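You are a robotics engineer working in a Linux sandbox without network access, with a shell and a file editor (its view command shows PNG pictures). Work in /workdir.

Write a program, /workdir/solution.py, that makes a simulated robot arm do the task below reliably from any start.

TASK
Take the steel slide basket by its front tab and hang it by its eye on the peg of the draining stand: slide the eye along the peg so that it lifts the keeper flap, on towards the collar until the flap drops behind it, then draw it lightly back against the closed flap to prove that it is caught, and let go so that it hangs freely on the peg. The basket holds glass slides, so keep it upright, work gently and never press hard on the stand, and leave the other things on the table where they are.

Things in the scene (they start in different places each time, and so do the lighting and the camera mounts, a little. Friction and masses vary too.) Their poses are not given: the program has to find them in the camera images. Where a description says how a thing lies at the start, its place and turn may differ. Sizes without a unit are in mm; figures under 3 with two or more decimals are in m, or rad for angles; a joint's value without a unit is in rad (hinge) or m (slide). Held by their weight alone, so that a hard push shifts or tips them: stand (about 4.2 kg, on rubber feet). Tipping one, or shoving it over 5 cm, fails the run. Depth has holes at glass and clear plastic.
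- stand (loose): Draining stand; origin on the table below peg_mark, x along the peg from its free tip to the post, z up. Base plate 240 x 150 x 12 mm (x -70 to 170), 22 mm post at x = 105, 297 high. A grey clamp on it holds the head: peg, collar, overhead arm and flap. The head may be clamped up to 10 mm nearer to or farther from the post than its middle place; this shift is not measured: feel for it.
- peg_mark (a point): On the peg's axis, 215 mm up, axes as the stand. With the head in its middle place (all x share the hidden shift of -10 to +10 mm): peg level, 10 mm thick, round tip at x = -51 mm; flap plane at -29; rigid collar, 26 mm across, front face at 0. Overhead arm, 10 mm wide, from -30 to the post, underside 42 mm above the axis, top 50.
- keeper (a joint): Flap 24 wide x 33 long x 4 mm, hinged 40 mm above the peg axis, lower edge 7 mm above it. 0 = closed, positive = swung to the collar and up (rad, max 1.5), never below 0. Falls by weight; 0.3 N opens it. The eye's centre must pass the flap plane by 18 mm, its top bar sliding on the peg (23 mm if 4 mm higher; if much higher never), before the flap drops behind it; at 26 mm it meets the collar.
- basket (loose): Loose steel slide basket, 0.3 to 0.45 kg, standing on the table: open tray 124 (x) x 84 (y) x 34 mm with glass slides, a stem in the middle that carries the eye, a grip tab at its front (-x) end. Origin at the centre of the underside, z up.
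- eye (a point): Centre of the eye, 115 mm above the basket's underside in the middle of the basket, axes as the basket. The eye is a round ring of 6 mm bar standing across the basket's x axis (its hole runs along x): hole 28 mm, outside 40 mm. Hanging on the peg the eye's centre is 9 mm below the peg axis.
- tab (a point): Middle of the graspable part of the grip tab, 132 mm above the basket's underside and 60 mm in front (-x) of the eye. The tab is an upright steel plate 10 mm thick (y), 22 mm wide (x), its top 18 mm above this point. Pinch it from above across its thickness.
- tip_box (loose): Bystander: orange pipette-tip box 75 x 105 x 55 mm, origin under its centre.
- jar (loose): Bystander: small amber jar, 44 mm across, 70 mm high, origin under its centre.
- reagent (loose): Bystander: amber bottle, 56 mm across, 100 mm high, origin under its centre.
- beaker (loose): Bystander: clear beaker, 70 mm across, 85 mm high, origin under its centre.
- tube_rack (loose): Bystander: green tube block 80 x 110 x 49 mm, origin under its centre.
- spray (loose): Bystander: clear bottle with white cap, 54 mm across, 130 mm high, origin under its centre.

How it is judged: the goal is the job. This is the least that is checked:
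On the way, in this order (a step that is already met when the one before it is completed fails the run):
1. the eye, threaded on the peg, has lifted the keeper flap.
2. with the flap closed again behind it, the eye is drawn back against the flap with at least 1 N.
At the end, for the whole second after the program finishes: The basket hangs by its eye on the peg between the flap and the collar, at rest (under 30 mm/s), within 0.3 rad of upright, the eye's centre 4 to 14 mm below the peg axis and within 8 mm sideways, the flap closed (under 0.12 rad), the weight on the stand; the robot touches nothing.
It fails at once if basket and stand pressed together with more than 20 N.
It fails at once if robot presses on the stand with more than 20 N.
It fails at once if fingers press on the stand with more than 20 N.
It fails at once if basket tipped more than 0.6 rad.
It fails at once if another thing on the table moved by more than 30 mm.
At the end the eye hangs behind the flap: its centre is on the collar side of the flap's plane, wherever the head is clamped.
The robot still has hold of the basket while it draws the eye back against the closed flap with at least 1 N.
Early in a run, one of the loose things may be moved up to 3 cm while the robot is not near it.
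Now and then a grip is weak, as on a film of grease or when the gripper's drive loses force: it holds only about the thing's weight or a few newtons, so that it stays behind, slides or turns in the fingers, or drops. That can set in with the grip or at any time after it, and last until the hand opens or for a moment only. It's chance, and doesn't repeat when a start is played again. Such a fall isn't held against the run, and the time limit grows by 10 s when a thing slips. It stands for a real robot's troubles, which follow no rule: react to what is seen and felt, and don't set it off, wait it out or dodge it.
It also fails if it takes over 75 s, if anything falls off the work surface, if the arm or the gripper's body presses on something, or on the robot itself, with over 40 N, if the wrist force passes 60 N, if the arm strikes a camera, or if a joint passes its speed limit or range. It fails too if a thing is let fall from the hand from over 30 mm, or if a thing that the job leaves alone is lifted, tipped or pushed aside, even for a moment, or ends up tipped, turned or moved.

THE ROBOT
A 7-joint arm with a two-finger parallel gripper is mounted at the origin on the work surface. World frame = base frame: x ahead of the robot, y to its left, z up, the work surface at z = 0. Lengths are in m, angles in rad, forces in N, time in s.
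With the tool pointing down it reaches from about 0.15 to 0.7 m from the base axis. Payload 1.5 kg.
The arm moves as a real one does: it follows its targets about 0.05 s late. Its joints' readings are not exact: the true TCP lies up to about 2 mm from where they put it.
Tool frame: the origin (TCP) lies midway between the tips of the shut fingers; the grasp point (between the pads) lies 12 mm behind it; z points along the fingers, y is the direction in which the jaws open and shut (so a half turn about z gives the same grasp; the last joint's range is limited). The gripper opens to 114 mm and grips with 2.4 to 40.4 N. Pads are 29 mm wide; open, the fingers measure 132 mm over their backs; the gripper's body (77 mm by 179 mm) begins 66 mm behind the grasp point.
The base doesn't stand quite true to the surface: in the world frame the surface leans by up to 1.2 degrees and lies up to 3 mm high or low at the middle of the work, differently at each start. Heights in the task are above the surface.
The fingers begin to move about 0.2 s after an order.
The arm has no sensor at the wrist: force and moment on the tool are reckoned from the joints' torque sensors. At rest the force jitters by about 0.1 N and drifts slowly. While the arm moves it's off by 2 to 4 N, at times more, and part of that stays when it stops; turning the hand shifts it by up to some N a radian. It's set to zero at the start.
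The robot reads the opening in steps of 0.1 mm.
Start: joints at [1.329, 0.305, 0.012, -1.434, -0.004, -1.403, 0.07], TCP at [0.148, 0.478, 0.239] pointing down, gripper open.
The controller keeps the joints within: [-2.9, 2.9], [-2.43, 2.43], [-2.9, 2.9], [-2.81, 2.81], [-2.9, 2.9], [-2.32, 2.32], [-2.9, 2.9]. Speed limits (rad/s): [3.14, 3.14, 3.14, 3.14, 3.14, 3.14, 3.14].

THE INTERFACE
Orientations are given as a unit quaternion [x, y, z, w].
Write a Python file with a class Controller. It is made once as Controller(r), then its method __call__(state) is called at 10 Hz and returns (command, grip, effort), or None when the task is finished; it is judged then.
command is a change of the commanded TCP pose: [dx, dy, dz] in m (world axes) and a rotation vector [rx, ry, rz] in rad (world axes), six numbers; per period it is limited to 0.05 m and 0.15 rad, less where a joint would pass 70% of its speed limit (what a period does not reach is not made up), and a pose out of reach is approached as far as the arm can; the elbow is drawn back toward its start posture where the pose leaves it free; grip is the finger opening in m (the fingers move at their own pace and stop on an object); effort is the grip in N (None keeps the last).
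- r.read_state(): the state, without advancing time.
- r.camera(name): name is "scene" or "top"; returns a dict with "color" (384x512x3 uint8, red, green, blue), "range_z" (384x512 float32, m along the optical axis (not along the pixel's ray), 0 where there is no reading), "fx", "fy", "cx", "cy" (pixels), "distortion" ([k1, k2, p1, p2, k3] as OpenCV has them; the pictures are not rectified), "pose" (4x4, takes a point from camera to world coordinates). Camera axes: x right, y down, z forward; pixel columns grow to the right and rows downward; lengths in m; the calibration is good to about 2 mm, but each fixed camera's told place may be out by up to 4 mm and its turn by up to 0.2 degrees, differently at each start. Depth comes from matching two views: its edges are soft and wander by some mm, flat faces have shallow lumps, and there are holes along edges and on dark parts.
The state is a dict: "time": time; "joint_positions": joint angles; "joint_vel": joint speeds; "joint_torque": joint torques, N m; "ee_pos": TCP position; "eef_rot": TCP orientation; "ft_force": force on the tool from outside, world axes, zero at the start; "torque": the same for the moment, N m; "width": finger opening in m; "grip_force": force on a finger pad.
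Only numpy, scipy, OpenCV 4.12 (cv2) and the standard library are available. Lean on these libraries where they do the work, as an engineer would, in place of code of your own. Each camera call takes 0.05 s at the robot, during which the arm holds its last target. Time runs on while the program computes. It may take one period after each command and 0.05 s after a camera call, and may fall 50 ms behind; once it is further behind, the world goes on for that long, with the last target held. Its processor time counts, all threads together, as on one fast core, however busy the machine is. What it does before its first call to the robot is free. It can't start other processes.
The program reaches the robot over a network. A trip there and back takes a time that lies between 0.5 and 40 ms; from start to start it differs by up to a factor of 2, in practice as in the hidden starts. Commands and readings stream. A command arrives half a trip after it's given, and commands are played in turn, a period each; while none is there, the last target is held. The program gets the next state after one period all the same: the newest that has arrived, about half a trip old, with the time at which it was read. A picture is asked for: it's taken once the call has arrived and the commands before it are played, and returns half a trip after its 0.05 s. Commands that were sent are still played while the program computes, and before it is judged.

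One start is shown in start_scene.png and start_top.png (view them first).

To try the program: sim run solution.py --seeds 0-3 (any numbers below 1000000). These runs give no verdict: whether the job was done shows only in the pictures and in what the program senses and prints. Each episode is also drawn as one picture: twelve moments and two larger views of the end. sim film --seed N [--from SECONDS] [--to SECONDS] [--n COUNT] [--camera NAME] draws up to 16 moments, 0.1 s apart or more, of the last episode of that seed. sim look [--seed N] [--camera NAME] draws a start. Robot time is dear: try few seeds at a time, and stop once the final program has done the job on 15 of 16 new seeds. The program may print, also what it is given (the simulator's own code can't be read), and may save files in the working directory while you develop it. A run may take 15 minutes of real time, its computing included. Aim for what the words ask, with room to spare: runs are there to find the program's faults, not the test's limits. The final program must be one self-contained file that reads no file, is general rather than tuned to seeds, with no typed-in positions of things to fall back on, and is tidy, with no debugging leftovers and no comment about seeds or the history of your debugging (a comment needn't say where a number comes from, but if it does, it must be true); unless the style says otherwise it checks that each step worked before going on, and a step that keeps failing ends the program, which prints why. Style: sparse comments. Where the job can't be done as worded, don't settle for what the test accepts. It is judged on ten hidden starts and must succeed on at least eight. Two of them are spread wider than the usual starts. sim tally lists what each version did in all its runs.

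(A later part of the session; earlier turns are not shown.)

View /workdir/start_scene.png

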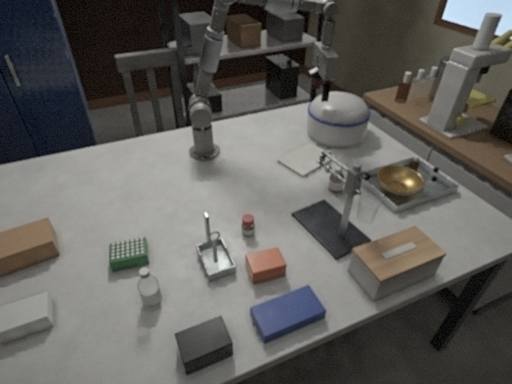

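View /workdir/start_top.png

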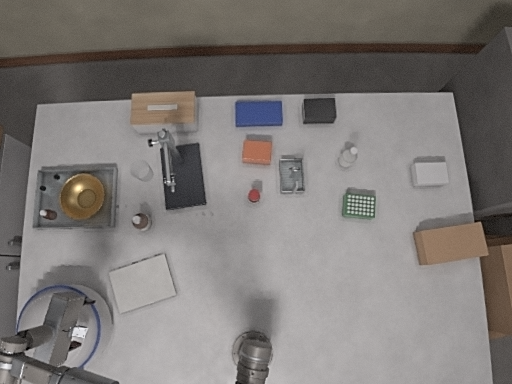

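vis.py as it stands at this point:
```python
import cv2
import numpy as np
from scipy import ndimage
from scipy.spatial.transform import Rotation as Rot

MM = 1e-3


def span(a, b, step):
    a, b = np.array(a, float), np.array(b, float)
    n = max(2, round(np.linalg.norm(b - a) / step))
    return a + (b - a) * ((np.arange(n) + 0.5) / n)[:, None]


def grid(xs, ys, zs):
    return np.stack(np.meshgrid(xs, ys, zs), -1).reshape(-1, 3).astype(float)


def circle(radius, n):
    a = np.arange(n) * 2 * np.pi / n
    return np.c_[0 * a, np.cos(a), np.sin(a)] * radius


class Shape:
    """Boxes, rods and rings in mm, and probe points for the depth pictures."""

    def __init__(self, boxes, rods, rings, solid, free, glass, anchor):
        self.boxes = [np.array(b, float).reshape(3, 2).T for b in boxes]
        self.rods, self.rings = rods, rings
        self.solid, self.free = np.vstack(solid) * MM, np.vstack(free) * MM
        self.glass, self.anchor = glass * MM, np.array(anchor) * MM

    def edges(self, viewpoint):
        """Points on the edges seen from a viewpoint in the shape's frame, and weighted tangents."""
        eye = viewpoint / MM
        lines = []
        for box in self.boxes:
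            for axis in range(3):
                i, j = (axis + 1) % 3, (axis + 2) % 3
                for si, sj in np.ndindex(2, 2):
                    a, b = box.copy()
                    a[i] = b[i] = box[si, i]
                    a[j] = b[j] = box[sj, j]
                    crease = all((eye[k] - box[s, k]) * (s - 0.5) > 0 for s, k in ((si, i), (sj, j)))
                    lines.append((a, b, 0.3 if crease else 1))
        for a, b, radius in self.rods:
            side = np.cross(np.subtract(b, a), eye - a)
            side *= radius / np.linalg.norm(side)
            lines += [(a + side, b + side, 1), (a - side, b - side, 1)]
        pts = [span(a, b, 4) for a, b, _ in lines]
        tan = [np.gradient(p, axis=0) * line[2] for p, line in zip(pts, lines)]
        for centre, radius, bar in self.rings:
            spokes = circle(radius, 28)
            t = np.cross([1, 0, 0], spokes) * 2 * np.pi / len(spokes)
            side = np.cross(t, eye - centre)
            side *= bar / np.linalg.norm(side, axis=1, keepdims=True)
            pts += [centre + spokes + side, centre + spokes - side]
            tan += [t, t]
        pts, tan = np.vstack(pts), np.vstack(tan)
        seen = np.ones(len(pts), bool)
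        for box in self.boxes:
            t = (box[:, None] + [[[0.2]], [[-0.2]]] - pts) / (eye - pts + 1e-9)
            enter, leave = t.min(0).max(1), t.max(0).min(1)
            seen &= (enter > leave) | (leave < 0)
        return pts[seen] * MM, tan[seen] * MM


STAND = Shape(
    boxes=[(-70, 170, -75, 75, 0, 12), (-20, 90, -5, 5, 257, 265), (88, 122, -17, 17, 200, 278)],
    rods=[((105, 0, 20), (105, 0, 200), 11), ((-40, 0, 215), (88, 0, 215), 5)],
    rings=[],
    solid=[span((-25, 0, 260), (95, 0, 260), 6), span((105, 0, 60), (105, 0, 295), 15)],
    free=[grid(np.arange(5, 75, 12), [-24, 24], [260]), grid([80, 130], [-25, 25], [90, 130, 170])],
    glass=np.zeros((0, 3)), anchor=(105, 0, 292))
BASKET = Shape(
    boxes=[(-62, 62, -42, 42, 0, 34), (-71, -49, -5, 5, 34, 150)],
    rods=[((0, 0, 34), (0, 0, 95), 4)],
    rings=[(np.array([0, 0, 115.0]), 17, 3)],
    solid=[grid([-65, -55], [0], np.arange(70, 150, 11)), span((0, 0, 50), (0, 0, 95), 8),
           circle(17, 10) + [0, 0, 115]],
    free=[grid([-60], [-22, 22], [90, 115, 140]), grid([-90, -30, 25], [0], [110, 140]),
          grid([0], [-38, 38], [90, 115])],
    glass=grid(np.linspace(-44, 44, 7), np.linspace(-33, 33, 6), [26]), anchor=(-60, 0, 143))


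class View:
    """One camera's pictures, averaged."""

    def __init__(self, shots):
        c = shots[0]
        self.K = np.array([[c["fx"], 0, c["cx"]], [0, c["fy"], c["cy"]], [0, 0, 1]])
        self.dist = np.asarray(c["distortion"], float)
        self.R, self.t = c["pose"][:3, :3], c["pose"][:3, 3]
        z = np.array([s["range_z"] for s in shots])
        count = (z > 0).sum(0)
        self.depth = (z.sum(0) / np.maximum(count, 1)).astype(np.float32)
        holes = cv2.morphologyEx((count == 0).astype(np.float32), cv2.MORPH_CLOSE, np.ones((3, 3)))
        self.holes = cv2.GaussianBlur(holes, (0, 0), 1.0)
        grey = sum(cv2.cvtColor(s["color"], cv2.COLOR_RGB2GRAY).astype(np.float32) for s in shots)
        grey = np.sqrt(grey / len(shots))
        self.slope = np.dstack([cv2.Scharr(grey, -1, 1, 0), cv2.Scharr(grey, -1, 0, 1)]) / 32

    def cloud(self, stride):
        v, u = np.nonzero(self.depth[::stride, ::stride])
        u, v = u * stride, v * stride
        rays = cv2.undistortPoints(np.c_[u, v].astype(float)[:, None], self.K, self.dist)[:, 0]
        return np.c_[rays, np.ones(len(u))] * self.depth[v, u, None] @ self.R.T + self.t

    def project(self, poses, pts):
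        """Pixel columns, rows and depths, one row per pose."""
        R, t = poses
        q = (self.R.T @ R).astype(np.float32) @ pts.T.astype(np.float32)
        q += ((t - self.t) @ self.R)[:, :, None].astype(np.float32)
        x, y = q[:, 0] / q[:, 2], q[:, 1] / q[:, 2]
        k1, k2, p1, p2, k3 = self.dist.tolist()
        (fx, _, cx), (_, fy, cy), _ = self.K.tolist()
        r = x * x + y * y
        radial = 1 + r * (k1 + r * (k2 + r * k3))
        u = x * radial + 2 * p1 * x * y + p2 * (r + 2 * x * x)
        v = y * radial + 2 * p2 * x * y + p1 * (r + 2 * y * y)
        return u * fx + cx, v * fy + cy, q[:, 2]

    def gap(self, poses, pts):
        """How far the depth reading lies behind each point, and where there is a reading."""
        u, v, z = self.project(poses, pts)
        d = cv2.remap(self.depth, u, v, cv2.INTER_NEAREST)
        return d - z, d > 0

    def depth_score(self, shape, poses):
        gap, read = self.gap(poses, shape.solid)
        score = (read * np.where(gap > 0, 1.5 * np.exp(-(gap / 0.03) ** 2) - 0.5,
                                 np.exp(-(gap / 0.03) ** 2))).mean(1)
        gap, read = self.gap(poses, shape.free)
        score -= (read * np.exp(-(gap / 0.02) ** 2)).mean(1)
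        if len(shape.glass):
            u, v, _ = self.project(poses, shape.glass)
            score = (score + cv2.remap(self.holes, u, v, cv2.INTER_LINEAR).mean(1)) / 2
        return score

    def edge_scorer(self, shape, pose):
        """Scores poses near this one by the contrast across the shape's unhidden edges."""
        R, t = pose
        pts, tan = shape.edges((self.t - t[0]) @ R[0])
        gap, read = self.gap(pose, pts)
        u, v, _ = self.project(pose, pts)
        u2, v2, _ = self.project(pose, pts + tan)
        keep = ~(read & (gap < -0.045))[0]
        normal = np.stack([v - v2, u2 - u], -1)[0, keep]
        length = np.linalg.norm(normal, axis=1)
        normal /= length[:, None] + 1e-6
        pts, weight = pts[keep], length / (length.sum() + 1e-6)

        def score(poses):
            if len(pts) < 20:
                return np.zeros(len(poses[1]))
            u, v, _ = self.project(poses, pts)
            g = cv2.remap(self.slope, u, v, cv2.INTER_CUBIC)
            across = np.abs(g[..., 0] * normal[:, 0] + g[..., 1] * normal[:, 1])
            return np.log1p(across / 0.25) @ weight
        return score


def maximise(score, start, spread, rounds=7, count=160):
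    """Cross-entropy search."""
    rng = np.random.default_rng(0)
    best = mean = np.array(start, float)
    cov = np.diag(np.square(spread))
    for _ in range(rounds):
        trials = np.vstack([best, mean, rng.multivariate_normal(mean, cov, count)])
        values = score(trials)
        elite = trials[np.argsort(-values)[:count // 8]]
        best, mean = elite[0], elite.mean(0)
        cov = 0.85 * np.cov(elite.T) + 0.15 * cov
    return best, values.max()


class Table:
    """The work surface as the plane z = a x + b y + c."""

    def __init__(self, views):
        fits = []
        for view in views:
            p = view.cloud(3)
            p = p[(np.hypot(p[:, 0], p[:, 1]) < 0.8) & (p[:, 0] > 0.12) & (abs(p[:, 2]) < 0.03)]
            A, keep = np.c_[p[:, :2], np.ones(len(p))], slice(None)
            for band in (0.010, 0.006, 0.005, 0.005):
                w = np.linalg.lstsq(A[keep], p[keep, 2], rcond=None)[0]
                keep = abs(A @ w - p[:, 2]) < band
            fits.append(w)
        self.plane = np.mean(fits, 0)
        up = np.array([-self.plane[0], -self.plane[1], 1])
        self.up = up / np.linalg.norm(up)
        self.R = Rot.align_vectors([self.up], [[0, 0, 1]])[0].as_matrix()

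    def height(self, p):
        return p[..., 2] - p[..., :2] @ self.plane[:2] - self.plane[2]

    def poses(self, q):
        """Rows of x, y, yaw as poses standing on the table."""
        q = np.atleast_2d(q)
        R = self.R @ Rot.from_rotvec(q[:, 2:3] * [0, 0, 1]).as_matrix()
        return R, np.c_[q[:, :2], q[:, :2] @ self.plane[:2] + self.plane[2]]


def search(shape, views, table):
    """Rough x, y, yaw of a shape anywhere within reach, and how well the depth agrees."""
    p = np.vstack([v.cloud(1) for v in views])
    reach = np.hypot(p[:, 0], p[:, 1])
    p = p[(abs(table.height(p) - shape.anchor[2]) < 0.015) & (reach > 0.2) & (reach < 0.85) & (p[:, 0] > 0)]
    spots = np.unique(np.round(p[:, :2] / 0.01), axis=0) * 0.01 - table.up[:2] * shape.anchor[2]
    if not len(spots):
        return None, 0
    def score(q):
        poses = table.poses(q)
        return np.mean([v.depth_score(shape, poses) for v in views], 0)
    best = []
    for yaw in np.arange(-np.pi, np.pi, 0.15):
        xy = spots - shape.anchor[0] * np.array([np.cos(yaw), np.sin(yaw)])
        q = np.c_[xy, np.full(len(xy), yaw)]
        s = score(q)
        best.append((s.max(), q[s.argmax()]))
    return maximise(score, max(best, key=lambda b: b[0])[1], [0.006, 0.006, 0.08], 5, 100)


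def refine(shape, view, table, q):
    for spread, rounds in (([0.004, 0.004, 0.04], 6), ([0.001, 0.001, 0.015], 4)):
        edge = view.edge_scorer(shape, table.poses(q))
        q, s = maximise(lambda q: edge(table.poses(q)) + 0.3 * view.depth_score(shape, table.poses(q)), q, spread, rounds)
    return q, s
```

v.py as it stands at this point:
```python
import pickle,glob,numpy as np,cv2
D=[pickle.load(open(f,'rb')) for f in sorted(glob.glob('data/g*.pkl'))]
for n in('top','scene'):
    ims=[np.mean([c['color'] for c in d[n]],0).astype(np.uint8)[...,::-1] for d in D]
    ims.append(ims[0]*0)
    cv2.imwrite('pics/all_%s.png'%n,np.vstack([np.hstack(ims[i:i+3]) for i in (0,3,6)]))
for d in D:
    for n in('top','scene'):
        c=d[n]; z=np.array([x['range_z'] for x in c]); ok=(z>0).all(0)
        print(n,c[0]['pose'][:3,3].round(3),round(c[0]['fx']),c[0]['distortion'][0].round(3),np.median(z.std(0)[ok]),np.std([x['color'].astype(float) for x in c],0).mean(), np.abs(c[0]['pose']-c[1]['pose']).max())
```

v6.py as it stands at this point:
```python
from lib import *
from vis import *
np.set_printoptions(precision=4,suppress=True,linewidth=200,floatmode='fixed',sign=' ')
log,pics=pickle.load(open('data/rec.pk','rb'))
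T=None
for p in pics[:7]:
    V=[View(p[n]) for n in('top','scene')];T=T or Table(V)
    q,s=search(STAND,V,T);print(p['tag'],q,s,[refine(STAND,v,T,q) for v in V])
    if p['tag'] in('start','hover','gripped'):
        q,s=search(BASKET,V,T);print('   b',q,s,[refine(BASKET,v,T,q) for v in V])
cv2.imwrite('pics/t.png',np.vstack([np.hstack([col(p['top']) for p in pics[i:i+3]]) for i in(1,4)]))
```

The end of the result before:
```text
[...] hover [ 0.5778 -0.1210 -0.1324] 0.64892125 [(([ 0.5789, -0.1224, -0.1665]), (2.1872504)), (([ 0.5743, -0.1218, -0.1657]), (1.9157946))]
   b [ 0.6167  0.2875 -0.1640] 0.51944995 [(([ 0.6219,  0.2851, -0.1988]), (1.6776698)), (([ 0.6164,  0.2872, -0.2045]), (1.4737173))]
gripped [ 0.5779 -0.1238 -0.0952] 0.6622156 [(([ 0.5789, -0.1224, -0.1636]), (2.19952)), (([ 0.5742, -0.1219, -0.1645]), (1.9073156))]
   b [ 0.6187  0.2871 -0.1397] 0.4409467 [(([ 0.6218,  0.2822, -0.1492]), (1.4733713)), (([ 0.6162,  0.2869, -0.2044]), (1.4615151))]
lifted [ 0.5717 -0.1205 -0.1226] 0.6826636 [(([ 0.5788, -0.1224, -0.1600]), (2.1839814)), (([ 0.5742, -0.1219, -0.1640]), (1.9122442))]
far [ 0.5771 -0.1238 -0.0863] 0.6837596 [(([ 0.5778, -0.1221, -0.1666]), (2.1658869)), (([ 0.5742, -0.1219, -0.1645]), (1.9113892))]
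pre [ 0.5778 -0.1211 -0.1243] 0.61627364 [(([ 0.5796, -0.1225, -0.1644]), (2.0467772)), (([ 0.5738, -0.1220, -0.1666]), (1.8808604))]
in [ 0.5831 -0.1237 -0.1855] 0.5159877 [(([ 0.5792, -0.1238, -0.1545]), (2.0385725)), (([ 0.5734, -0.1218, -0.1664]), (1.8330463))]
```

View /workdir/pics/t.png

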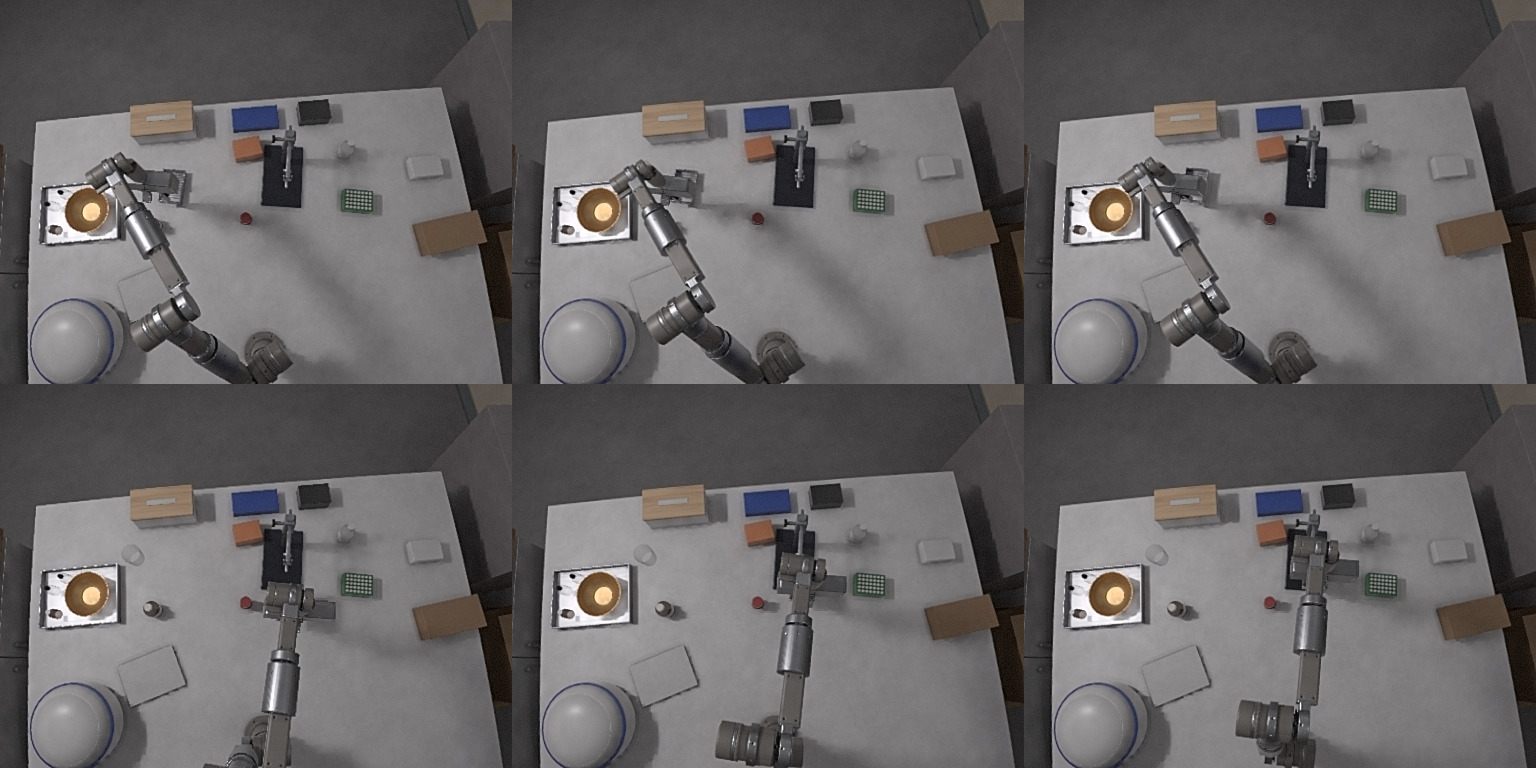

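```bash
cd /workdir; cat > solution.py <<'E'
"""Hang the slide basket on the peg of the draining stand, behind the keeper flap."""
import cv2
import numpy as np
from scipy.spatial.transform import Rotation as Rot

MM = 1e-3
PERIOD = 0.1
X, Y, Z = np.eye(3)
FLIP = np.diag([1.0, -1.0, -1.0])  # tool axes <-> hand axes (x ahead, z up)
PAD_SETBACK = 0.012

# Basket frame
EYE = np.array([0, 0, 0.115])
GRIP = np.array([-0.063, 0, 0.132])  # just off the tab's middle, so the pads clear the peg's tip
TRAY = np.array([0.062, 0.042])
EYE_HOLE = 0.014

# Stand frame; x values are those of the eye's centre
PEG = np.array([0, 0, 0.215])
HANG = 0.009
STANDOFF_X, LINED_UP_X, THREADED_X = -0.135, -0.078, -0.030
COLLAR_X, HEAD_SHIFT = -0.003, 0.010
FREE_TRAVEL = 0.021  # between touching the collar and touching the closed flap

FIRM, LOOSE = 40.0, 10.0
OPEN = 0.055
MAX_FORCE = 12.0
MIN_MATCH = 0.25
TRIES = 4


class Failed(Exception):
    """The job cannot go on."""


class Retry(Exception):
    """A step did not work and is worth another go."""


def span(a, b, step):
    a, b = np.array(a, float), np.array(b, float)
    n = max(2, round(np.linalg.norm(b - a) / step))
    return a + (b - a) * ((np.arange(n) + 0.5) / n)[:, None]


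def grid(xs, ys, zs):
    return np.stack(np.meshgrid(xs, ys, zs), -1).reshape(-1, 3).astype(float)


def circle(radius, n):
    a = np.arange(n) * 2 * np.pi / n
    return np.c_[0 * a, np.cos(a), np.sin(a)] * radius


def turn(rotvec):
    return Rot.from_rotvec(rotvec).as_matrix()


def angle(a, b):
    return np.arccos(np.clip(a @ b, -1, 1))


class Pose:
    """A rigid pose, or a stack of them."""

    def __init__(self, R, t):
        self.R, self.t = R, t

    def __getitem__(self, i):
        return Pose(self.R[i], self.t[i])

    def world(self, p):
        return p @ self.R.T + self.t

    def local(self, p):
        return (p - self.t) @ self.R


class Shape:
    """Boxes, rods and rings, and points that should read as solid, free or glass in depth (mm)."""

    def __init__(self, boxes, rods, rings, solid, free, glass, summit):
        self.boxes = [np.array(b, float).reshape(3, 2).T for b in boxes]
        self.rods, self.rings = rods, rings
        self.solid, self.free = np.vstack(solid) * MM, np.vstack(free) * MM
        self.glass, self.summit = glass * MM, np.array(summit) * MM

    def edges(self, viewpoint):
        """Points on the edges seen from a viewpoint in the shape's frame, with weighted tangents."""
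        lens = viewpoint / MM
        lines = []
        for box in self.boxes:
            for i, j in ((0, 1), (1, 2), (2, 0)):
                for si, sj in np.ndindex(2, 2):
                    a, b = box.copy()
                    a[i] = b[i] = box[si, i]
                    a[j] = b[j] = box[sj, j]
                    crease = all((lens[k] - box[s, k]) * (s - 0.5) > 0 for s, k in ((si, i), (sj, j)))
                    lines.append((a, b, 0.3 if crease else 1))
        for a, b, radius in self.rods:
            side = np.cross(np.subtract(b, a), lens - a)
            side *= radius / np.linalg.norm(side)
            lines += [(a + side, b + side, 1), (a - side, b - side, 1)]
        pts = [span(a, b, 4) for a, b, _ in lines]
        tan = [np.gradient(p, axis=0) * line[2] for p, line in zip(pts, lines)]
        for centre, radius, bar in self.rings:
            spokes = circle(radius, 28)
            along = np.cross(X, spokes) * 2 * np.pi / len(spokes)
            side = np.cross(along, lens - centre)
            side *= bar / np.linalg.norm(side, axis=1, keepdims=True)
            pts += [centre + spokes + side, centre + spokes - side]
            tan += [along, along]
        pts, tan = np.vstack(pts), np.vstack(tan)
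        seen = np.ones(len(pts), bool)
        for box in self.boxes:
            t = (box[:, None] + [[[0.2]], [[-0.2]]] - pts) / (lens - pts + 1e-9)
            enter, leave = t.min(0).max(1), t.max(0).min(1)
            seen &= (enter > leave) | (leave < 0)
        return pts[seen] * MM, tan[seen] * MM


STAND = Shape(
    boxes=[(-70, 170, -75, 75, 0, 12), (-20, 90, -5, 5, 257, 265), (88, 122, -17, 17, 200, 278)],
    rods=[((105, 0, 20), (105, 0, 200), 11), ((-40, 0, 215), (88, 0, 215), 5)],
    rings=[],
    solid=[span((-25, 0, 260), (95, 0, 260), 6), span((105, 0, 60), (105, 0, 295), 15)],
    free=[grid(np.arange(5, 75, 12), [-24, 24], [260]), grid([80, 130], [-25, 25], [90, 130, 170])],
    glass=np.zeros((0, 3)),
    summit=(105, 0, 292))
BASKET = Shape(
    boxes=[(-62, 62, -42, 42, 0, 34), (-71, -49, -5, 5, 34, 150)],
    rods=[((0, 0, 34), (0, 0, 95), 4)],
    rings=[(EYE / MM, 17, 3)],
    solid=[grid([-65, -55], [0], np.arange(70, 150, 11)), span((0, 0, 50), (0, 0, 95), 8),
           circle(17, 10) + EYE / MM],
    free=[grid([-60], [-22, 22], [90, 115, 140]), grid([-90, -30, 25], [0], [110, 140]),
          grid([0], [-38, 38], [90, 115])],
    glass=grid(np.linspace(-44, 44, 7), np.linspace(-33, 33, 6), [26]),
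    summit=(-60, 0, 143))


class View:
    """The average of one camera's shots."""

    def __init__(self, shots, shift):
        c = shots[0]
        self.K = np.array([[c["fx"], 0, c["cx"]], [0, c["fy"], c["cy"]], [0, 0, 1]])
        self.distortion = np.asarray(c["distortion"], float)
        self.pose = Pose(c["pose"][:3, :3], c["pose"][:3, 3] + shift)
        z = np.array([s["range_z"] for s in shots])
        count = (z > 0).sum(0)
        self.depth = (z.sum(0) / np.maximum(count, 1)).astype(np.float32)
        holes = cv2.morphologyEx((count == 0).astype(np.float32), cv2.MORPH_CLOSE, np.ones((3, 3)))
        self.holes = cv2.GaussianBlur(holes, (0, 0), 1.0)
        grey = sum(cv2.cvtColor(s["color"], cv2.COLOR_RGB2GRAY).astype(np.float32) for s in shots)
        grey = np.sqrt(grey / len(shots))
        self.slope = np.dstack([cv2.Scharr(grey, -1, 1, 0), cv2.Scharr(grey, -1, 0, 1)]) / 32

    def rays(self, rows, cols):
        pixels = np.c_[cols, rows].astype(float)[:, None]
        xy = cv2.undistortPoints(pixels, self.K, self.distortion)[:, 0]
        return np.c_[xy, np.ones(len(xy))] @ self.pose.R.T

    def cloud(self, stride):
        rows, cols = np.array(np.nonzero(self.depth[::stride, ::stride])) * stride
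        return self.rays(rows, cols) * self.depth[rows, cols, None] + self.pose.t

    def clear_things(self, z):
        """Where the larger holes in the depth picture cross a level."""
        rows, cols = np.nonzero(cv2.morphologyEx(np.uint8(self.depth == 0), cv2.MORPH_OPEN, np.ones((5, 5))))
        if not len(rows):
            return np.zeros((0, 3))
        rays = self.rays(rows, cols)
        return self.pose.t + rays * (z - self.pose.t[2]) / rays[:, 2:]

    def project(self, poses, pts):
        """Pixel columns, rows and depths of the points, one row per pose."""
        q = (self.pose.R.T @ poses.R).astype(np.float32) @ pts.T.astype(np.float32)
        q += self.pose.local(poses.t)[:, :, None].astype(np.float32)
        x, y = q[:, 0] / q[:, 2], q[:, 1] / q[:, 2]
        k1, k2, p1, p2, k3 = self.distortion.tolist()
        (fx, _, cx), (_, fy, cy), _ = self.K.tolist()
        r = x * x + y * y
        radial = 1 + r * (k1 + r * (k2 + r * k3))
        u = x * radial + 2 * p1 * x * y + p2 * (r + 2 * x * x)
        v = y * radial + 2 * p2 * x * y + p1 * (r + 2 * y * y)
        return u * fx + cx, v * fy + cy, q[:, 2]

    def gap(self, poses, pts):
        """How far behind each point the depth reading lies, and whether there is one."""
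        u, v, z = self.project(poses, pts)
        d = cv2.remap(self.depth, u, v, cv2.INTER_NEAREST)
        return d - z, d > 0

    def depth_match(self, shape, poses):
        gap, read = self.gap(poses, shape.solid)
        near = np.exp(-(gap / 0.03) ** 2)
        score = (read * np.where(gap > 0, 1.5 * near - 0.5, near)).mean(1)
        gap, read = self.gap(poses, shape.free)
        score -= (read * np.exp(-(gap / 0.02) ** 2)).mean(1)
        if len(shape.glass):
            u, v, _ = self.project(poses, shape.glass)
            score = (score + cv2.remap(self.holes, u, v, cv2.INTER_LINEAR).mean(1)) / 2
        return score

    def edge_matcher(self, shape, pose):
        """A score for poses near this one: the contrast across the shape's unhidden edges."""
        pts, tan = shape.edges(pose[0].local(self.pose.t))
        gap, read = self.gap(pose, pts)
        u, v, _ = self.project(pose, pts)
        u2, v2, _ = self.project(pose, pts + tan)
        normal = np.stack([v - v2, u2 - u], -1)[0]
        length = np.linalg.norm(normal, axis=1) + 1e-6
        normal /= length[:, None]
        weight = length / length.sum() * ~(read & (gap < -0.045))[0]

        def score(poses):
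            u, v, _ = self.project(poses, pts)
            g = cv2.remap(self.slope, u, v, cv2.INTER_CUBIC)
            across = np.abs(g[..., 0] * normal[:, 0] + g[..., 1] * normal[:, 1])
            return np.log1p(across / 0.25) @ weight
        return score


class Table:
    """The work surface, as the plane z = a x + b y + c."""

    def __init__(self, views):
        fits = []
        for view in views:
            p = view.cloud(3)
            p = p[(np.hypot(p[:, 0], p[:, 1]) < 0.8) & (p[:, 0] > 0.12) & (abs(p[:, 2]) < 0.03)]
            A, keep = np.c_[p[:, :2], np.ones(len(p))], slice(None)
            for band in (0.010, 0.006, 0.005, 0.005):
                w = np.linalg.lstsq(A[keep], p[keep, 2], rcond=None)[0]
                keep = abs(A @ w - p[:, 2]) < band
            fits.append(w)
        self.plane = np.mean(fits, 0)
        self.R = Rot.align_vectors([[-self.plane[0], -self.plane[1], 1]], [Z])[0].as_matrix()
        self.up = self.R @ Z

    def height(self, p):
        return p[..., 2] - p[..., :2] @ self.plane[:2] - self.plane[2]

    def at_height(self, p, height):
        return p + Z * (height - self.height(p))[..., None]

    def standing(self, q):
        """Poses on the table from rows of x, y, yaw."""
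        return Pose(self.R @ turn(q[:, 2:3] * Z), self.at_height(q[:, :3], 0))

    def leaning(self, q):
        """Poses from rows of x, y, yaw, height, roll, pitch."""
        flat = self.standing(q)
        return Pose(flat.R @ turn(q[:, 4:5] * X + q[:, 5:6] * Y), flat.t + q[:, 3:4] * Z)


def maximise(score, start, spread, rounds, count=160):
    """Cross-entropy search."""
    rng = np.random.default_rng(0)
    best = mean = np.array(start, float)
    cov = np.diag(np.square(spread))
    for _ in range(rounds):
        trials = np.vstack([best, mean, rng.multivariate_normal(mean, cov, count)])
        values = score(trials)
        elite = trials[np.argsort(-values)[:count // 8]]
        best, mean = elite[0], elite.mean(0)
        cov = 0.85 * np.cov(elite.T) + 0.15 * cov
    return best, values.max()


def search(shape, views, table):
    """Rough x, y, yaw of a shape standing anywhere within reach."""
    p = np.vstack([v.cloud(1) for v in views])
    reach = np.hypot(p[:, 0], p[:, 1])
    p = p[(abs(table.height(p) - shape.summit[2]) < 0.015) & (reach > 0.2) & (reach < 0.9) & (p[:, 0] > 0)]
    if not len(p):
        raise Retry("nothing of the right height is in view")
    spots = np.unique(np.round(p[:, :2] / 0.01), axis=0) * 0.01 - table.up[:2] * shape.summit[2]
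    found = []
    for yaw in np.arange(-np.pi, np.pi, 0.15):
        xy = spots - shape.summit[0] * np.array([np.cos(yaw), np.sin(yaw)])
        q = np.c_[xy, np.full(len(xy), yaw)]
        poses = table.standing(q)
        score = sum(v.depth_match(shape, poses) for v in views)
        found.append((score.max(), q[score.argmax()]))
    return max(found, key=lambda f: f[0])[1]


def fit(shape, views, model, start, wide, fine):
    """Parameters of model(q) -> poses that suit the pictures best, their pose, and the depth match.

    Depth finds the shape within `wide` of the start; the colour edges then fix it within `fine`.
    """
    def depth(poses):
        return np.mean([v.depth_match(shape, poses) for v in views], 0)

    def polish(q, spread, rounds):
        edges = [v.edge_matcher(shape, model(q[None])) for v in views]

        def score(trials):
            poses = model(trials)
            return np.mean([e(poses) for e in edges], 0) + 0.5 * depth(poses)
        return maximise(score, q, spread, rounds)

    start = np.array(start, float)
    rough, _ = maximise(lambda q: depth(model(q)), start, wide, 6)
    q, _ = max((polish(s, fine, 6) for s in (start, rough)), key=lambda r: r[1])
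    q, _ = polish(q, np.array(fine) / 3, 4)
    pose = model(q[None])
    return q, pose[0], depth(pose)[0]


def fit_standing(shape, name, views, table, start):
    q, pose, match = fit(shape, views, table.standing, start, [0.015, 0.015, 0.08], [0.004, 0.004, 0.05])
    if match < MIN_MATCH:
        raise Retry(f"the {name} was not recognised")
    return q, pose


def tray_distance(pose, pts):
    """Level distance of points from the outline of the basket's tray."""
    return np.linalg.norm(np.maximum(abs(pose.local(pts)[:, :2]) - TRAY, 0), axis=1)


class Controller:
    def __init__(self, r):
        self.r = r
        self.opening, self.effort = OPEN, FIRM
        self.forces = []
        self.shift = {"top": np.zeros(3), "scene": np.zeros(3)}
        self.holding = self.on_peg = False
        self.steps = self.job()

    def __call__(self, state):
        self.state = state
        self.forces.append(np.array(state["ft_force"]))
        R = Rot.from_quat(state["eef_rot"]).as_matrix() @ FLIP
        self.hand = Pose(R, np.array(state["ee_pos"]) + R @ Z * PAD_SETBACK)
        try:
            command = next(self.steps)
        except StopIteration:
            print("Done: the basket hangs on the peg behind the flap.")
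            return None
        except (Failed, Retry) as why:
            print(f"Stopped: {why}.")
            return None
        return command, self.opening, self.effort

    # Motion; poses are those of the grasp point, in hand axes

    def step(self, t, R):
        old, self.target = self.target, Pose(R, t)
        tip = -PAD_SETBACK * Z
        yield np.r_[self.target.world(tip) - old.world(tip), Rot.from_matrix(R @ old.R.T).as_rotvec()]

    def wait(self, seconds):
        for _ in range(round(seconds / PERIOD)):
            yield from self.step(self.target.t, self.target.R)

    def force(self):
        return np.mean(self.forces[-3:], 0)

    def check_hold(self):
        if self.holding and self.state["width"] < 0.006:
            raise Retry("the tab slipped out of the fingers")

    def follow(self, points, R=None, speed=0.1, watch=True):
        """Move smoothly through the points while turning to R."""
        start = self.target
        path = np.vstack([start.t, points])
        along = np.r_[0, np.cumsum(np.linalg.norm(np.diff(path, axis=0), axis=1))]
        swing = Rot.from_matrix((start.R if R is None else R) @ start.R.T).as_rotvec()
        seconds = max(along[-1] / speed, np.linalg.norm(swing) / 0.7, min(2.5 * along[-1] ** 0.5, 0.8), 0.2)
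        before = self.force()
        for share in (1 - np.cos(np.linspace(0, np.pi, int(np.ceil(seconds / PERIOD)) + 1)[1:])) / 2:
            t = np.array([np.interp(share * along[-1], along, c) for c in path.T])
            yield from self.step(t, turn(swing * share) @ start.R)
            if watch:
                self.check_hold()
                if np.linalg.norm(self.forces[-1] - before) > MAX_FORCE:
                    yield from self.step(self.hand.t, self.target.R)
                    raise Retry("the hand met something on its way")

    def settle(self):
        """At rest and touching nothing: take out what the arm is short of its target."""
        yield from self.wait(0.3)
        goal, self.target = self.target, self.hand
        yield from self.follow(goal.t, goal.R)

    def feel(self, direction, distance, speed, threshold):
        """Creep until something pushes back and keeps doing so; returns that force, or None."""
        first = len(self.forces) - 3
        for _ in range(int(distance / (speed * PERIOD))):
            yield from self.step(self.target.t + direction * speed * PERIOD, self.target.R)
            self.check_hold()
            free = np.median(self.forces[first:-1], 0)
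            felt = self.forces[-1] - free
            if np.linalg.norm(felt) > MAX_FORCE * 0.7:
                return np.linalg.norm(felt)
            if -felt @ direction > threshold:
                yield from self.wait(0.4)
                push = (free - self.force()) @ direction
                if push > threshold:
                    return push
        return None

    # Seeing

    def look(self, name, shots=1):
        return View([self.r.camera(name) for _ in range(shots)], self.shift[name])

    def survey(self):
        """Find table, stand and basket, make the cameras agree, and map what else stands about."""
        top, scene = self.look("top", 2), self.look("scene", 2)
        self.table = table = Table([top, scene])
        seen = []
        for shape, name in ((STAND, "stand"), (BASKET, "basket")):
            q, _ = fit_standing(shape, name, [top, scene], table, search(shape, [top, scene], table))
            seen.append([fit_standing(shape, name, [view], table, q)[0] for view in (top, scene)])
        by_top, by_scene = np.swapaxes(seen, 0, 1)
        if abs(by_top - by_scene)[:, :2].max() > 0.02:
            raise Retry("the cameras disagree")
        gap = (by_top - by_scene).mean(0) * [1, 1, 0]
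        self.shift["scene"], self.shift["top"] = 0.65 * gap, -0.35 * gap
        self.stand_q, self.basket_q = places = by_scene + self.shift["scene"]
        self.stand, self.basket = table.standing(places)

        pts = np.vstack([top.cloud(2), table.at_height(top.clear_things(0.04), 0.13)]) + self.shift["top"]
        height = table.height(pts)
        x, y, _ = self.stand.local(pts).T
        self.clutter = pts[(height > 0.018) & (height < 0.2) & (np.linalg.norm(pts[:, :2], axis=1) < 0.9)
                           & (tray_distance(self.basket, pts) > 0.015)
                           & ~((abs(x - 0.05) < 0.135) & (abs(y) < 0.09))]

    def see_stand(self, view):
        self.stand_q, self.stand = fit_standing(STAND, "stand", [view], self.table, self.stand_q)

    def in_hand(self, q):
        """Basket poses from rows of sideways offset, slide and pitch in the fingers."""
        R = self.hand.R @ turn(q[:, 2:3] * Y)
        return Pose(R, self.hand.world(q[:, 0:1] * Y + q[:, 1:2] * Z) - R @ self.gripped_at)

    def held(self):
        return self.in_hand(self.play[None])[0]

    def see_held(self, view):
        """Measure how the basket sits in the fingers; True if it has not slipped."""
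        self.play, _, match = fit(BASKET, [view], self.in_hand, self.play, [0.003, 0.012, 0.25], [0.003, 0.003, 0.04])
        if match < MIN_MATCH / 2:
            raise Failed("the basket cannot be seen in the hand")
        return abs(self.play[1]) < 0.007 and abs(self.play[2]) < 0.08

    def hanging(self, q):
        """Basket poses from rows of place along the peg, roll, pitch and yaw."""
        R = self.stand.R @ turn(q[:, 1:])
        bearing = self.stand.world(PEG + q[:, :1] * X + (EYE_HOLE - HANG) * Z)
        return Pose(R, bearing - R @ (EYE + EYE_HOLE * Z))

    def see_hanging(self, start):
        q, pose, match = fit(BASKET, [self.look("scene")], self.hanging, start,
                             [0.01, 0.03, 0.08, 0.08], [0.004, 0.02, 0.04, 0.05])
        if match < MIN_MATCH / 2:
            self.on_peg = False
            raise Retry("the basket is not on the peg")
        return q, pose

    def eye(self):
        """The held eye's centre, measured from the peg mark in the stand's axes."""
        return self.stand.local(self.held().world(EYE)) - PEG

    def hand_for(self, eye):
        """Where the hand, square to the stand, must be to put the eye there."""
        return self.stand.world(PEG + eye - self.hand.local(self.held().world(EYE)))

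    # Routes

    def near_stand(self, places):
        x, y, _ = self.stand.local(places).T
        return (x > STANDOFF_X + 0.01) & (abs(y) < 0.17)

    def headroom(self, places, R):
        """Height of the tallest thing that the tray comes close to on its way through the places."""
        distance = np.array([tray_distance(Pose(R, p), self.clutter) for p in places])
        close = distance.min(0) < np.minimum(0.045, np.maximum(distance[0] - 0.003, 1e-6))
        return self.table.height(self.clutter[close]).max(initial=0)

    def route(self, start, goal):
        """A curve for the basket's underside, as low as the things on the table allow."""
        s = np.linspace(0, 1, 25)[:, None]
        options = []
        for first, last in ((0, 0), (0.1, 0), (0.2, 0), (0.2, 0.1), (0.3, 0.1), (0.3, 0.2)):
            a, b = start.world(-first * X), goal - self.stand.R @ X * last
            path = (1 - s) ** 3 * start.t + 3 * s * (1 - s) * ((1 - s) * a + s * b) + s ** 3 * goal
            tallest = max(self.headroom(path, R) for R in (start.R, self.stand.R))
            height = tallest + 0.055 if tallest else 0.03
            cramped = self.near_stand(path).sum() + (np.linalg.norm(path[:, :2], axis=1) < 0.3).sum()
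            options.append((height + 0.05 * (first + last) + cramped, self.table.at_height(path, height)))
        return min(options, key=lambda o: o[0])[1]

    def clear_spot(self, basket):
        """The nearest place on the table with room to set the basket down."""
        spots = self.table.at_height(basket.t + grid(*[np.arange(-0.3, 0.3, 0.02)] * 2, [0]), 0)
        reach = np.linalg.norm(spots[:, :2], axis=1)
        spots = spots[~self.near_stand(spots) & (reach > 0.3) & (reach < 0.65)]
        for spot in spots[np.argsort(np.linalg.norm(spots - basket.t, axis=1))]:
            if tray_distance(Pose(basket.R, spot), self.clutter).min(initial=1) > 0.035:
                return spot
        raise Failed("there is no room to set the basket down")

    # The job

    def close_on(self, basket):
        self.opening, self.effort = 0.0, FIRM
        yield from self.wait(0.9)
        if not 0.007 < self.state["width"] < 0.014:
            raise Retry("the fingers did not close on the tab")
        self.holding = True
        self.gripped_at = basket.local(self.hand.t) * [1, 0, 1]
        pitch = Rot.from_matrix(self.hand.R.T @ basket.R).as_rotvec()[1]
        self.play = np.array([self.hand.local(basket.world(self.gripped_at))[1], 0, pitch])

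    def let_go(self):
        self.opening, self.holding = OPEN, False
        yield from self.wait(0.8)

    def over_plate(self):
        return np.any(np.all(abs(self.stand.local(self.basket.world(grid(*np.outer(TRAY, [-1, 0, 1]), [0])))[:, :2]
                                 - [0.05, 0]) < [0.12, 0.075], axis=1))

    def pick_up(self):
        up = self.table.up
        above = self.basket.world(GRIP) + 0.06 * up
        back = self.basket.R @ X * 0.08
        yield from self.follow(self.table.at_height(np.array([self.target.t, above - back]), 0.34),
                               self.basket.R, speed=0.25)
        yield from self.follow([self.table.at_height(above - back / 2, 0.22), above], speed=0.18)
        yield from self.settle()
        view = self.look("scene", 2)
        self.see_stand(view)
        if not self.over_plate():
            self.basket_q, self.basket = fit_standing(BASKET, "basket", [view], self.table, self.basket_q)
        grip = self.basket.world(GRIP)
        if np.linalg.norm(grip + 0.06 * up - above) > 0.005:
            yield from self.follow(grip + 0.05 * up, self.basket.R)
        yield from self.follow(grip, self.basket.R, speed=0.07)
        yield from self.wait(0.2)
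        yield from self.close_on(self.basket)
        yield from self.follow(self.target.t + 0.025 * up, speed=0.04)
        yield from self.wait(0.2)
        if not self.see_held(self.look("scene")):
            raise Retry("the basket slipped on lifting")

    def carry(self):
        basket = self.held()
        path = self.route(basket, self.stand.world(STANDOFF_X * X))
        hand = self.hand.t - basket.t
        share = np.linspace(0, 1, len(path))[:, None]
        offset = (1 - share) * hand + share * (self.stand.R @ self.hand.R.T @ hand)
        if np.linalg.norm(path[0] - basket.t) > 0.01:
            yield from self.follow(path[0] + hand)
        yield from self.follow((path + offset)[1:], self.stand.R, speed=0.16)
        yield from self.wait(0.2)
        view = self.look("scene")
        self.see_stand(view)
        if not self.see_held(view):
            raise Retry("the basket slipped on the way")

    def thread(self):
        entry = np.array([LINED_UP_X, 0, -0.002])
        yield from self.follow([self.hand_for(entry + [STANDOFF_X - LINED_UP_X + 0.02, 0, -0.01]),
                                self.hand_for(entry)], self.stand.R)
        yield from self.settle()
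        if not self.see_held(self.look("scene", 2)):
            raise Retry("the basket slipped in front of the peg")
        yield from self.follow(self.hand_for(entry))
        ahead = self.stand.R @ X
        if (yield from self.feel(ahead, THREADED_X - LINED_UP_X, 0.014, 3.5)):
            yield from self.follow(self.hand.t - 0.01 * ahead, watch=False)
            raise Retry("the eye met the tip of the peg")
        yield from self.wait(0.3)
        if not self.see_held(self.look("scene")):
            raise Retry("the basket slipped while being threaded")
        if not (yield from self.feel(-self.table.up, 0.016, 0.005, 2.5)):
            raise Retry("the peg was not felt in the eye")
        if abs(self.eye()[2] + HANG) > 0.006:
            raise Retry("the eye came to rest at the wrong height")
        self.on_peg = True

    def latch(self):
        """Slide the eye on to the collar, then draw it back against the flap; returns the two stops."""
        ahead = self.stand.R @ X
        start = self.eye()
        yield from self.follow(self.hand_for(start + 0.0005 * Z), self.stand.R)
        yield from self.wait(0.2)
        if not (yield from self.feel(ahead, COLLAR_X + HEAD_SHIFT + 0.008 - start[0], 0.007, 3.0)):
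            raise Retry("the collar was not felt")
        collar = self.eye()[0]
        if collar < COLLAR_X - HEAD_SHIFT - 0.007:
            raise Retry("the eye stuck short of the collar")
        yield from self.follow(self.hand_for(np.r_[collar - 0.008, start[1:]] + 0.0005 * Z), speed=0.012, watch=False)
        pull = yield from self.feel(-ahead, FREE_TRAVEL, 0.005, 2.8)
        flap = self.eye()[0]
        if not pull or abs(collar - flap - FREE_TRAVEL) > 0.006:
            raise Retry("the flap did not catch the eye")
        print(f"The flap held {pull:.1f} N, {(collar - flap) / MM:.0f} mm from the collar.")
        yield from self.follow(self.hand_for(np.r_[(collar + flap) / 2, start[1:]] - 0.001 * Z), speed=0.012, watch=False)
        yield from self.wait(0.3)
        return flap, collar

    def leave(self, flap, collar):
        q = np.array([self.eye()[0], 0, 0, 0])
        yield from self.let_go()
        yield from self.follow(self.target.t + self.stand.R @ [-0.03, 0, 0.05], speed=0.06)
        calm = 0
        for _ in range(30):
            yield from self.wait(0.1)
            before = self.hanging(q[None])[0]
            q, basket = self.see_hanging(q)
            calm = calm + 1 if np.linalg.norm(basket.t - before.t) < 0.002 else 0
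            if calm == 4:
                break
        else:
            raise Failed("the basket does not come to rest")
        if not flap - 0.004 < q[0] < collar + 0.006 or angle(basket.R @ Z, self.table.up) > 0.25:
            raise Retry("the basket does not hang upright behind the flap")

    def regrip_on_peg(self):
        q = np.array([self.eye()[0] if self.holding else COLLAR_X - FREE_TRAVEL / 2, 0, 0, 0])
        if self.holding:
            yield from self.let_go()
        yield from self.wait(0.4)
        _, basket = self.see_hanging(q)
        yield from self.follow(basket.world(GRIP), self.stand.R, speed=0.05)
        yield from self.settle()
        yield from self.close_on(basket)

    def set_down(self):
        basket = self.held()
        up, pitch = self.table.up, self.play[2]
        level = Rot.align_vectors([up, self.hand.R @ X], [Z, X], [np.inf, 1])[0].as_matrix()
        low_edge = np.sign(pitch) * TRAY[0] * X
        drop = self.table.height(basket.world(low_edge))
        if drop > 0.015:
            if self.near_stand(basket.t):
                out = self.stand.R @ X * (STANDOFF_X - self.stand.local(self.hand.world(-GRIP))[0])
                yield from self.follow(self.target.t + out, speed=0.08)
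                yield from self.wait(0.2)
            edge = self.held().world(low_edge)
            here = Pose(level, self.table.at_height(edge - level @ low_edge, 0))
            spot = self.clear_spot(here)
            rise = max(0, self.headroom(np.linspace(here.t, spot, 10), level) + 0.015 - drop)
            if np.linalg.norm(spot - here.t) > 0.005:
                yield from self.follow(self.target.t + rise * up + np.outer([0, 1], spot - here.t), speed=0.12)
            drop += rise
        yield from self.follow(self.target.t - drop * up, speed=0.08)
        yield from self.wait(0.2)

        # A loose grip lets the tab turn in the fingers while the tray rocks down about its low edge.
        self.effort = LOOSE
        edge = self.held().world(low_edge)
        arc = edge + turn(np.linspace(0, -pitch, 8)[:, None] * (level @ Y)) @ (self.target.t - edge)
        yield from self.follow(arc[1:], speed=0.07, watch=False)

    def find_again(self):
        """Take the hand out of the cameras' way and look for the basket."""
        yield from self.let_go()
        back = self.target.t - self.stand.R @ X * 0.02
        aside = turn(Z * -0.6 * np.sign(back[1])) @ back * [1, 1, 0]
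        aside *= 0.3 / np.linalg.norm(aside)
        yield from self.follow([back, self.table.at_height(back, 0.3), self.table.at_height(aside, 0.34)], speed=0.2)
        yield from self.wait(0.2)
        views = [self.look("top"), self.look("scene")]
        self.basket_q, self.basket = fit_standing(BASKET, "basket", views, self.table, search(BASKET, views, self.table))
        if self.over_plate():
            q, self.basket, _ = fit(BASKET, views, self.table.leaning, np.r_[self.basket_q, 0.006, 0, 0],
                                    [0.005, 0.005, 0.05, 0.005, 0.06, 0.06], [0.003, 0.003, 0.04, 0.003, 0.04, 0.04])
            x, y, _ = self.stand.local(self.basket.world(GRIP))
            if x > -0.105 and abs(y) < 0.12:
                raise Failed("the basket lies under the stand's head, out of the hand's reach")
        if self.basket.R[:2, 0] @ self.basket.t[:2] < 0:
            raise Failed("the basket's tab faces away from the robot")

    def recover(self):
        yield from self.wait(0.3)
        if not self.on_peg:
            if self.holding and self.state["width"] > 0.006:
                self.see_held(self.look("scene"))
                x, y, z = self.eye()
                self.on_peg = x > THREADED_X - 0.008 and np.hypot(y, z + HANG) < 0.006
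                if not self.on_peg:
                    try:
                        yield from self.set_down()
                    except Retry as why:
                        print(f"While setting down: {why}.")
            elif self.holding:
                self.on_peg = self.eye()[0] > LINED_UP_X + 0.015
        if self.on_peg:
            yield from self.regrip_on_peg()
        else:
            yield from self.find_again()

    def job(self):
        self.target = self.hand
        for tries_left in reversed(range(TRIES)):
            try:
                self.survey()
                break
            except Retry:
                if not tries_left:
                    raise
                yield from self.wait(0.3)
        for attempt in range(TRIES):
            try:
                if attempt:
                    yield from self.recover()
                if not self.on_peg:
                    yield from self.pick_up()
                    yield from self.carry()
                    yield from self.thread()
                stops = yield from self.latch()
                yield from self.leave(*stops)
                return
            except Retry as why:
                print(f"Attempt {attempt + 1}: {why}.")
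        if self.holding and not self.on_peg and self.state["width"] > 0.006:
            yield from self.set_down()
        yield from self.let_go()
        raise Failed(f"no success in {TRIES} attempts")
E
cat > wrap.py <<'E'

import pickle, time, os
_fit=fit
FITS=[]
def fit(shape, views, model, start, wide, fine):
    r=_fit(shape,views,model,start,wide,fine)
    FITS.append((shape is STAND,model.__name__,r[0],r[2],r[1].R,r[1].t,len(CUR[0].pics)-1,CUR[0].state['time']))
    return r
CUR=[None]
_C=Controller
INJECT=None
class Controller(_C):
    def __init__(s,r):
        super().__init__(r); s.log=[]; s.pics=[]; CUR[0]=s; s.weak=None; s.t0={}
    def look(s,name,shots=1):
        sh=[s.r.camera(name) for _ in range(shots)]
        c=dict(sh[0]); c['range_z']=c['range_z'].astype(np.float16)
        s.pics.append((name,s.state['time'],c,s.shift[name]))
        return View(sh,s.shift[name])
    def __call__(s,st):
        out=super().__call__(st)
        g=s.steps;tag=[]
        while g is not None and hasattr(g,'gi_code'): tag.append(g.gi_code.co_name);g=g.gi_yieldfrom
        tag='/'.join(tag[1:-1])
        e=s.eye() if s.holding else np.zeros(3)
        s.log.append(dict(st,tag=tag,cmd=s.target.t,hand=s.hand.t,eye=e,Rs=getattr(s,'stand',s.hand).R))
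        if out is None:
            pickle.dump(dict(log=s.log,pics=s.pics[:40],fits=FITS,clutter=s.clutter),open('/workdir/runs/r%d.pkl'%(time.time()*1000%1e9),'wb'))
            print('stand',s.stand_q.round(3),'basket',s.basket_q.round(3))
        elif INJECT: out=INJECT(s,tag,st,out)
        return out
E
cat > off.py <<'E'
import pickle,glob,time,numpy as np,cv2,solution as S
np.set_printoptions(precision=3,suppress=True,linewidth=200)
class R:
    def __init__(s,d): s.d=d;s.i=0
    def camera(s,n): s.i+=1;return s.d[n][s.i%4]
ims=[]
for f in sorted(glob.glob('data/g*.pkl')):
    d=pickle.load(open(f,'rb'));c=S.Controller(R(d));t=time.process_time();c(d['state']);t1=time.process_time()
    p=c.route(S.Pose(c.basket.R,c.basket.t),c.stand.world(S.STANDOFF_X*S.X))
    print(c.stand_q,c.basket_q,c.shift['scene'],c.table.height(p[0]).round(3),len(c.clutter),round(t1-t,2),round(time.process_time()-t1,2))
    im=np.zeros((400,500,3),np.uint8);px=lambda q:(int(250-q[1]*400),int(400-q[0]*400))
    for q in c.clutter: cv2.circle(im,px(q),1,(255,int(min(255,q[2]*1500)),0),-1)
    for q in p: cv2.circle(im,px(q),2,(0,0,255),-1)
    for P,sh in((c.stand,S.STAND),(c.basket,S.BASKET)):
        for q in P.world(sh.edges(np.array([0,0,2.]))[0]): cv2.circle(im,px(q),0,(255,255,255),-1)
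    ims.append(im)
ims.append(im*0);cv2.imwrite('pics/t.png',np.vstack([np.hstack(ims[i:i+3]) for i in(0,3,6)]))
E
mkdir -p runs; rm data/e*.pkl; OMP_NUM_THREADS=1 python3 off.py
```

View /workdir/pics/t.png

```text
[ 0.614 -0.196 -0.199] [ 0.647  0.212 -0.099] [0.003 0.001 0.   ] 0.03 3436 2.97 0.15
/workdir/solution.py:102: RuntimeWarning: divide by zero encountered in scalar divide
  side *= radius / np.linalg.norm(side)
/workdir/solution.py:102: RuntimeWarning: invalid value encountered in multiply
  side *= radius / np.linalg.norm(side)
Traceback (most recent call last):
  File "/workdir/off.py", line 15, in <module>
    for q in P.world(sh.edges(np.array([0,0,2.]))[0]): cv2.circle(im,px(q),0,(255,255,255),-1)
                     ~~~~~~~~^^^^^^^^^^^^^^^^^^^^
  File "/workdir/solution.py", line 104, in edges
    pts = [span(a, b, 4) for a, b, _ in lines]
           ~~~~^^^^^^^^^
  File "/workdir/solution.py", line 42, in span
    n = max(2, round(np.linalg.norm(b - a) / step))
               ~~~~~^^^^^^^^^^^^^^^^^^^^^^^^^^^^^^
ValueError: cannot convert float NaN to integer
```

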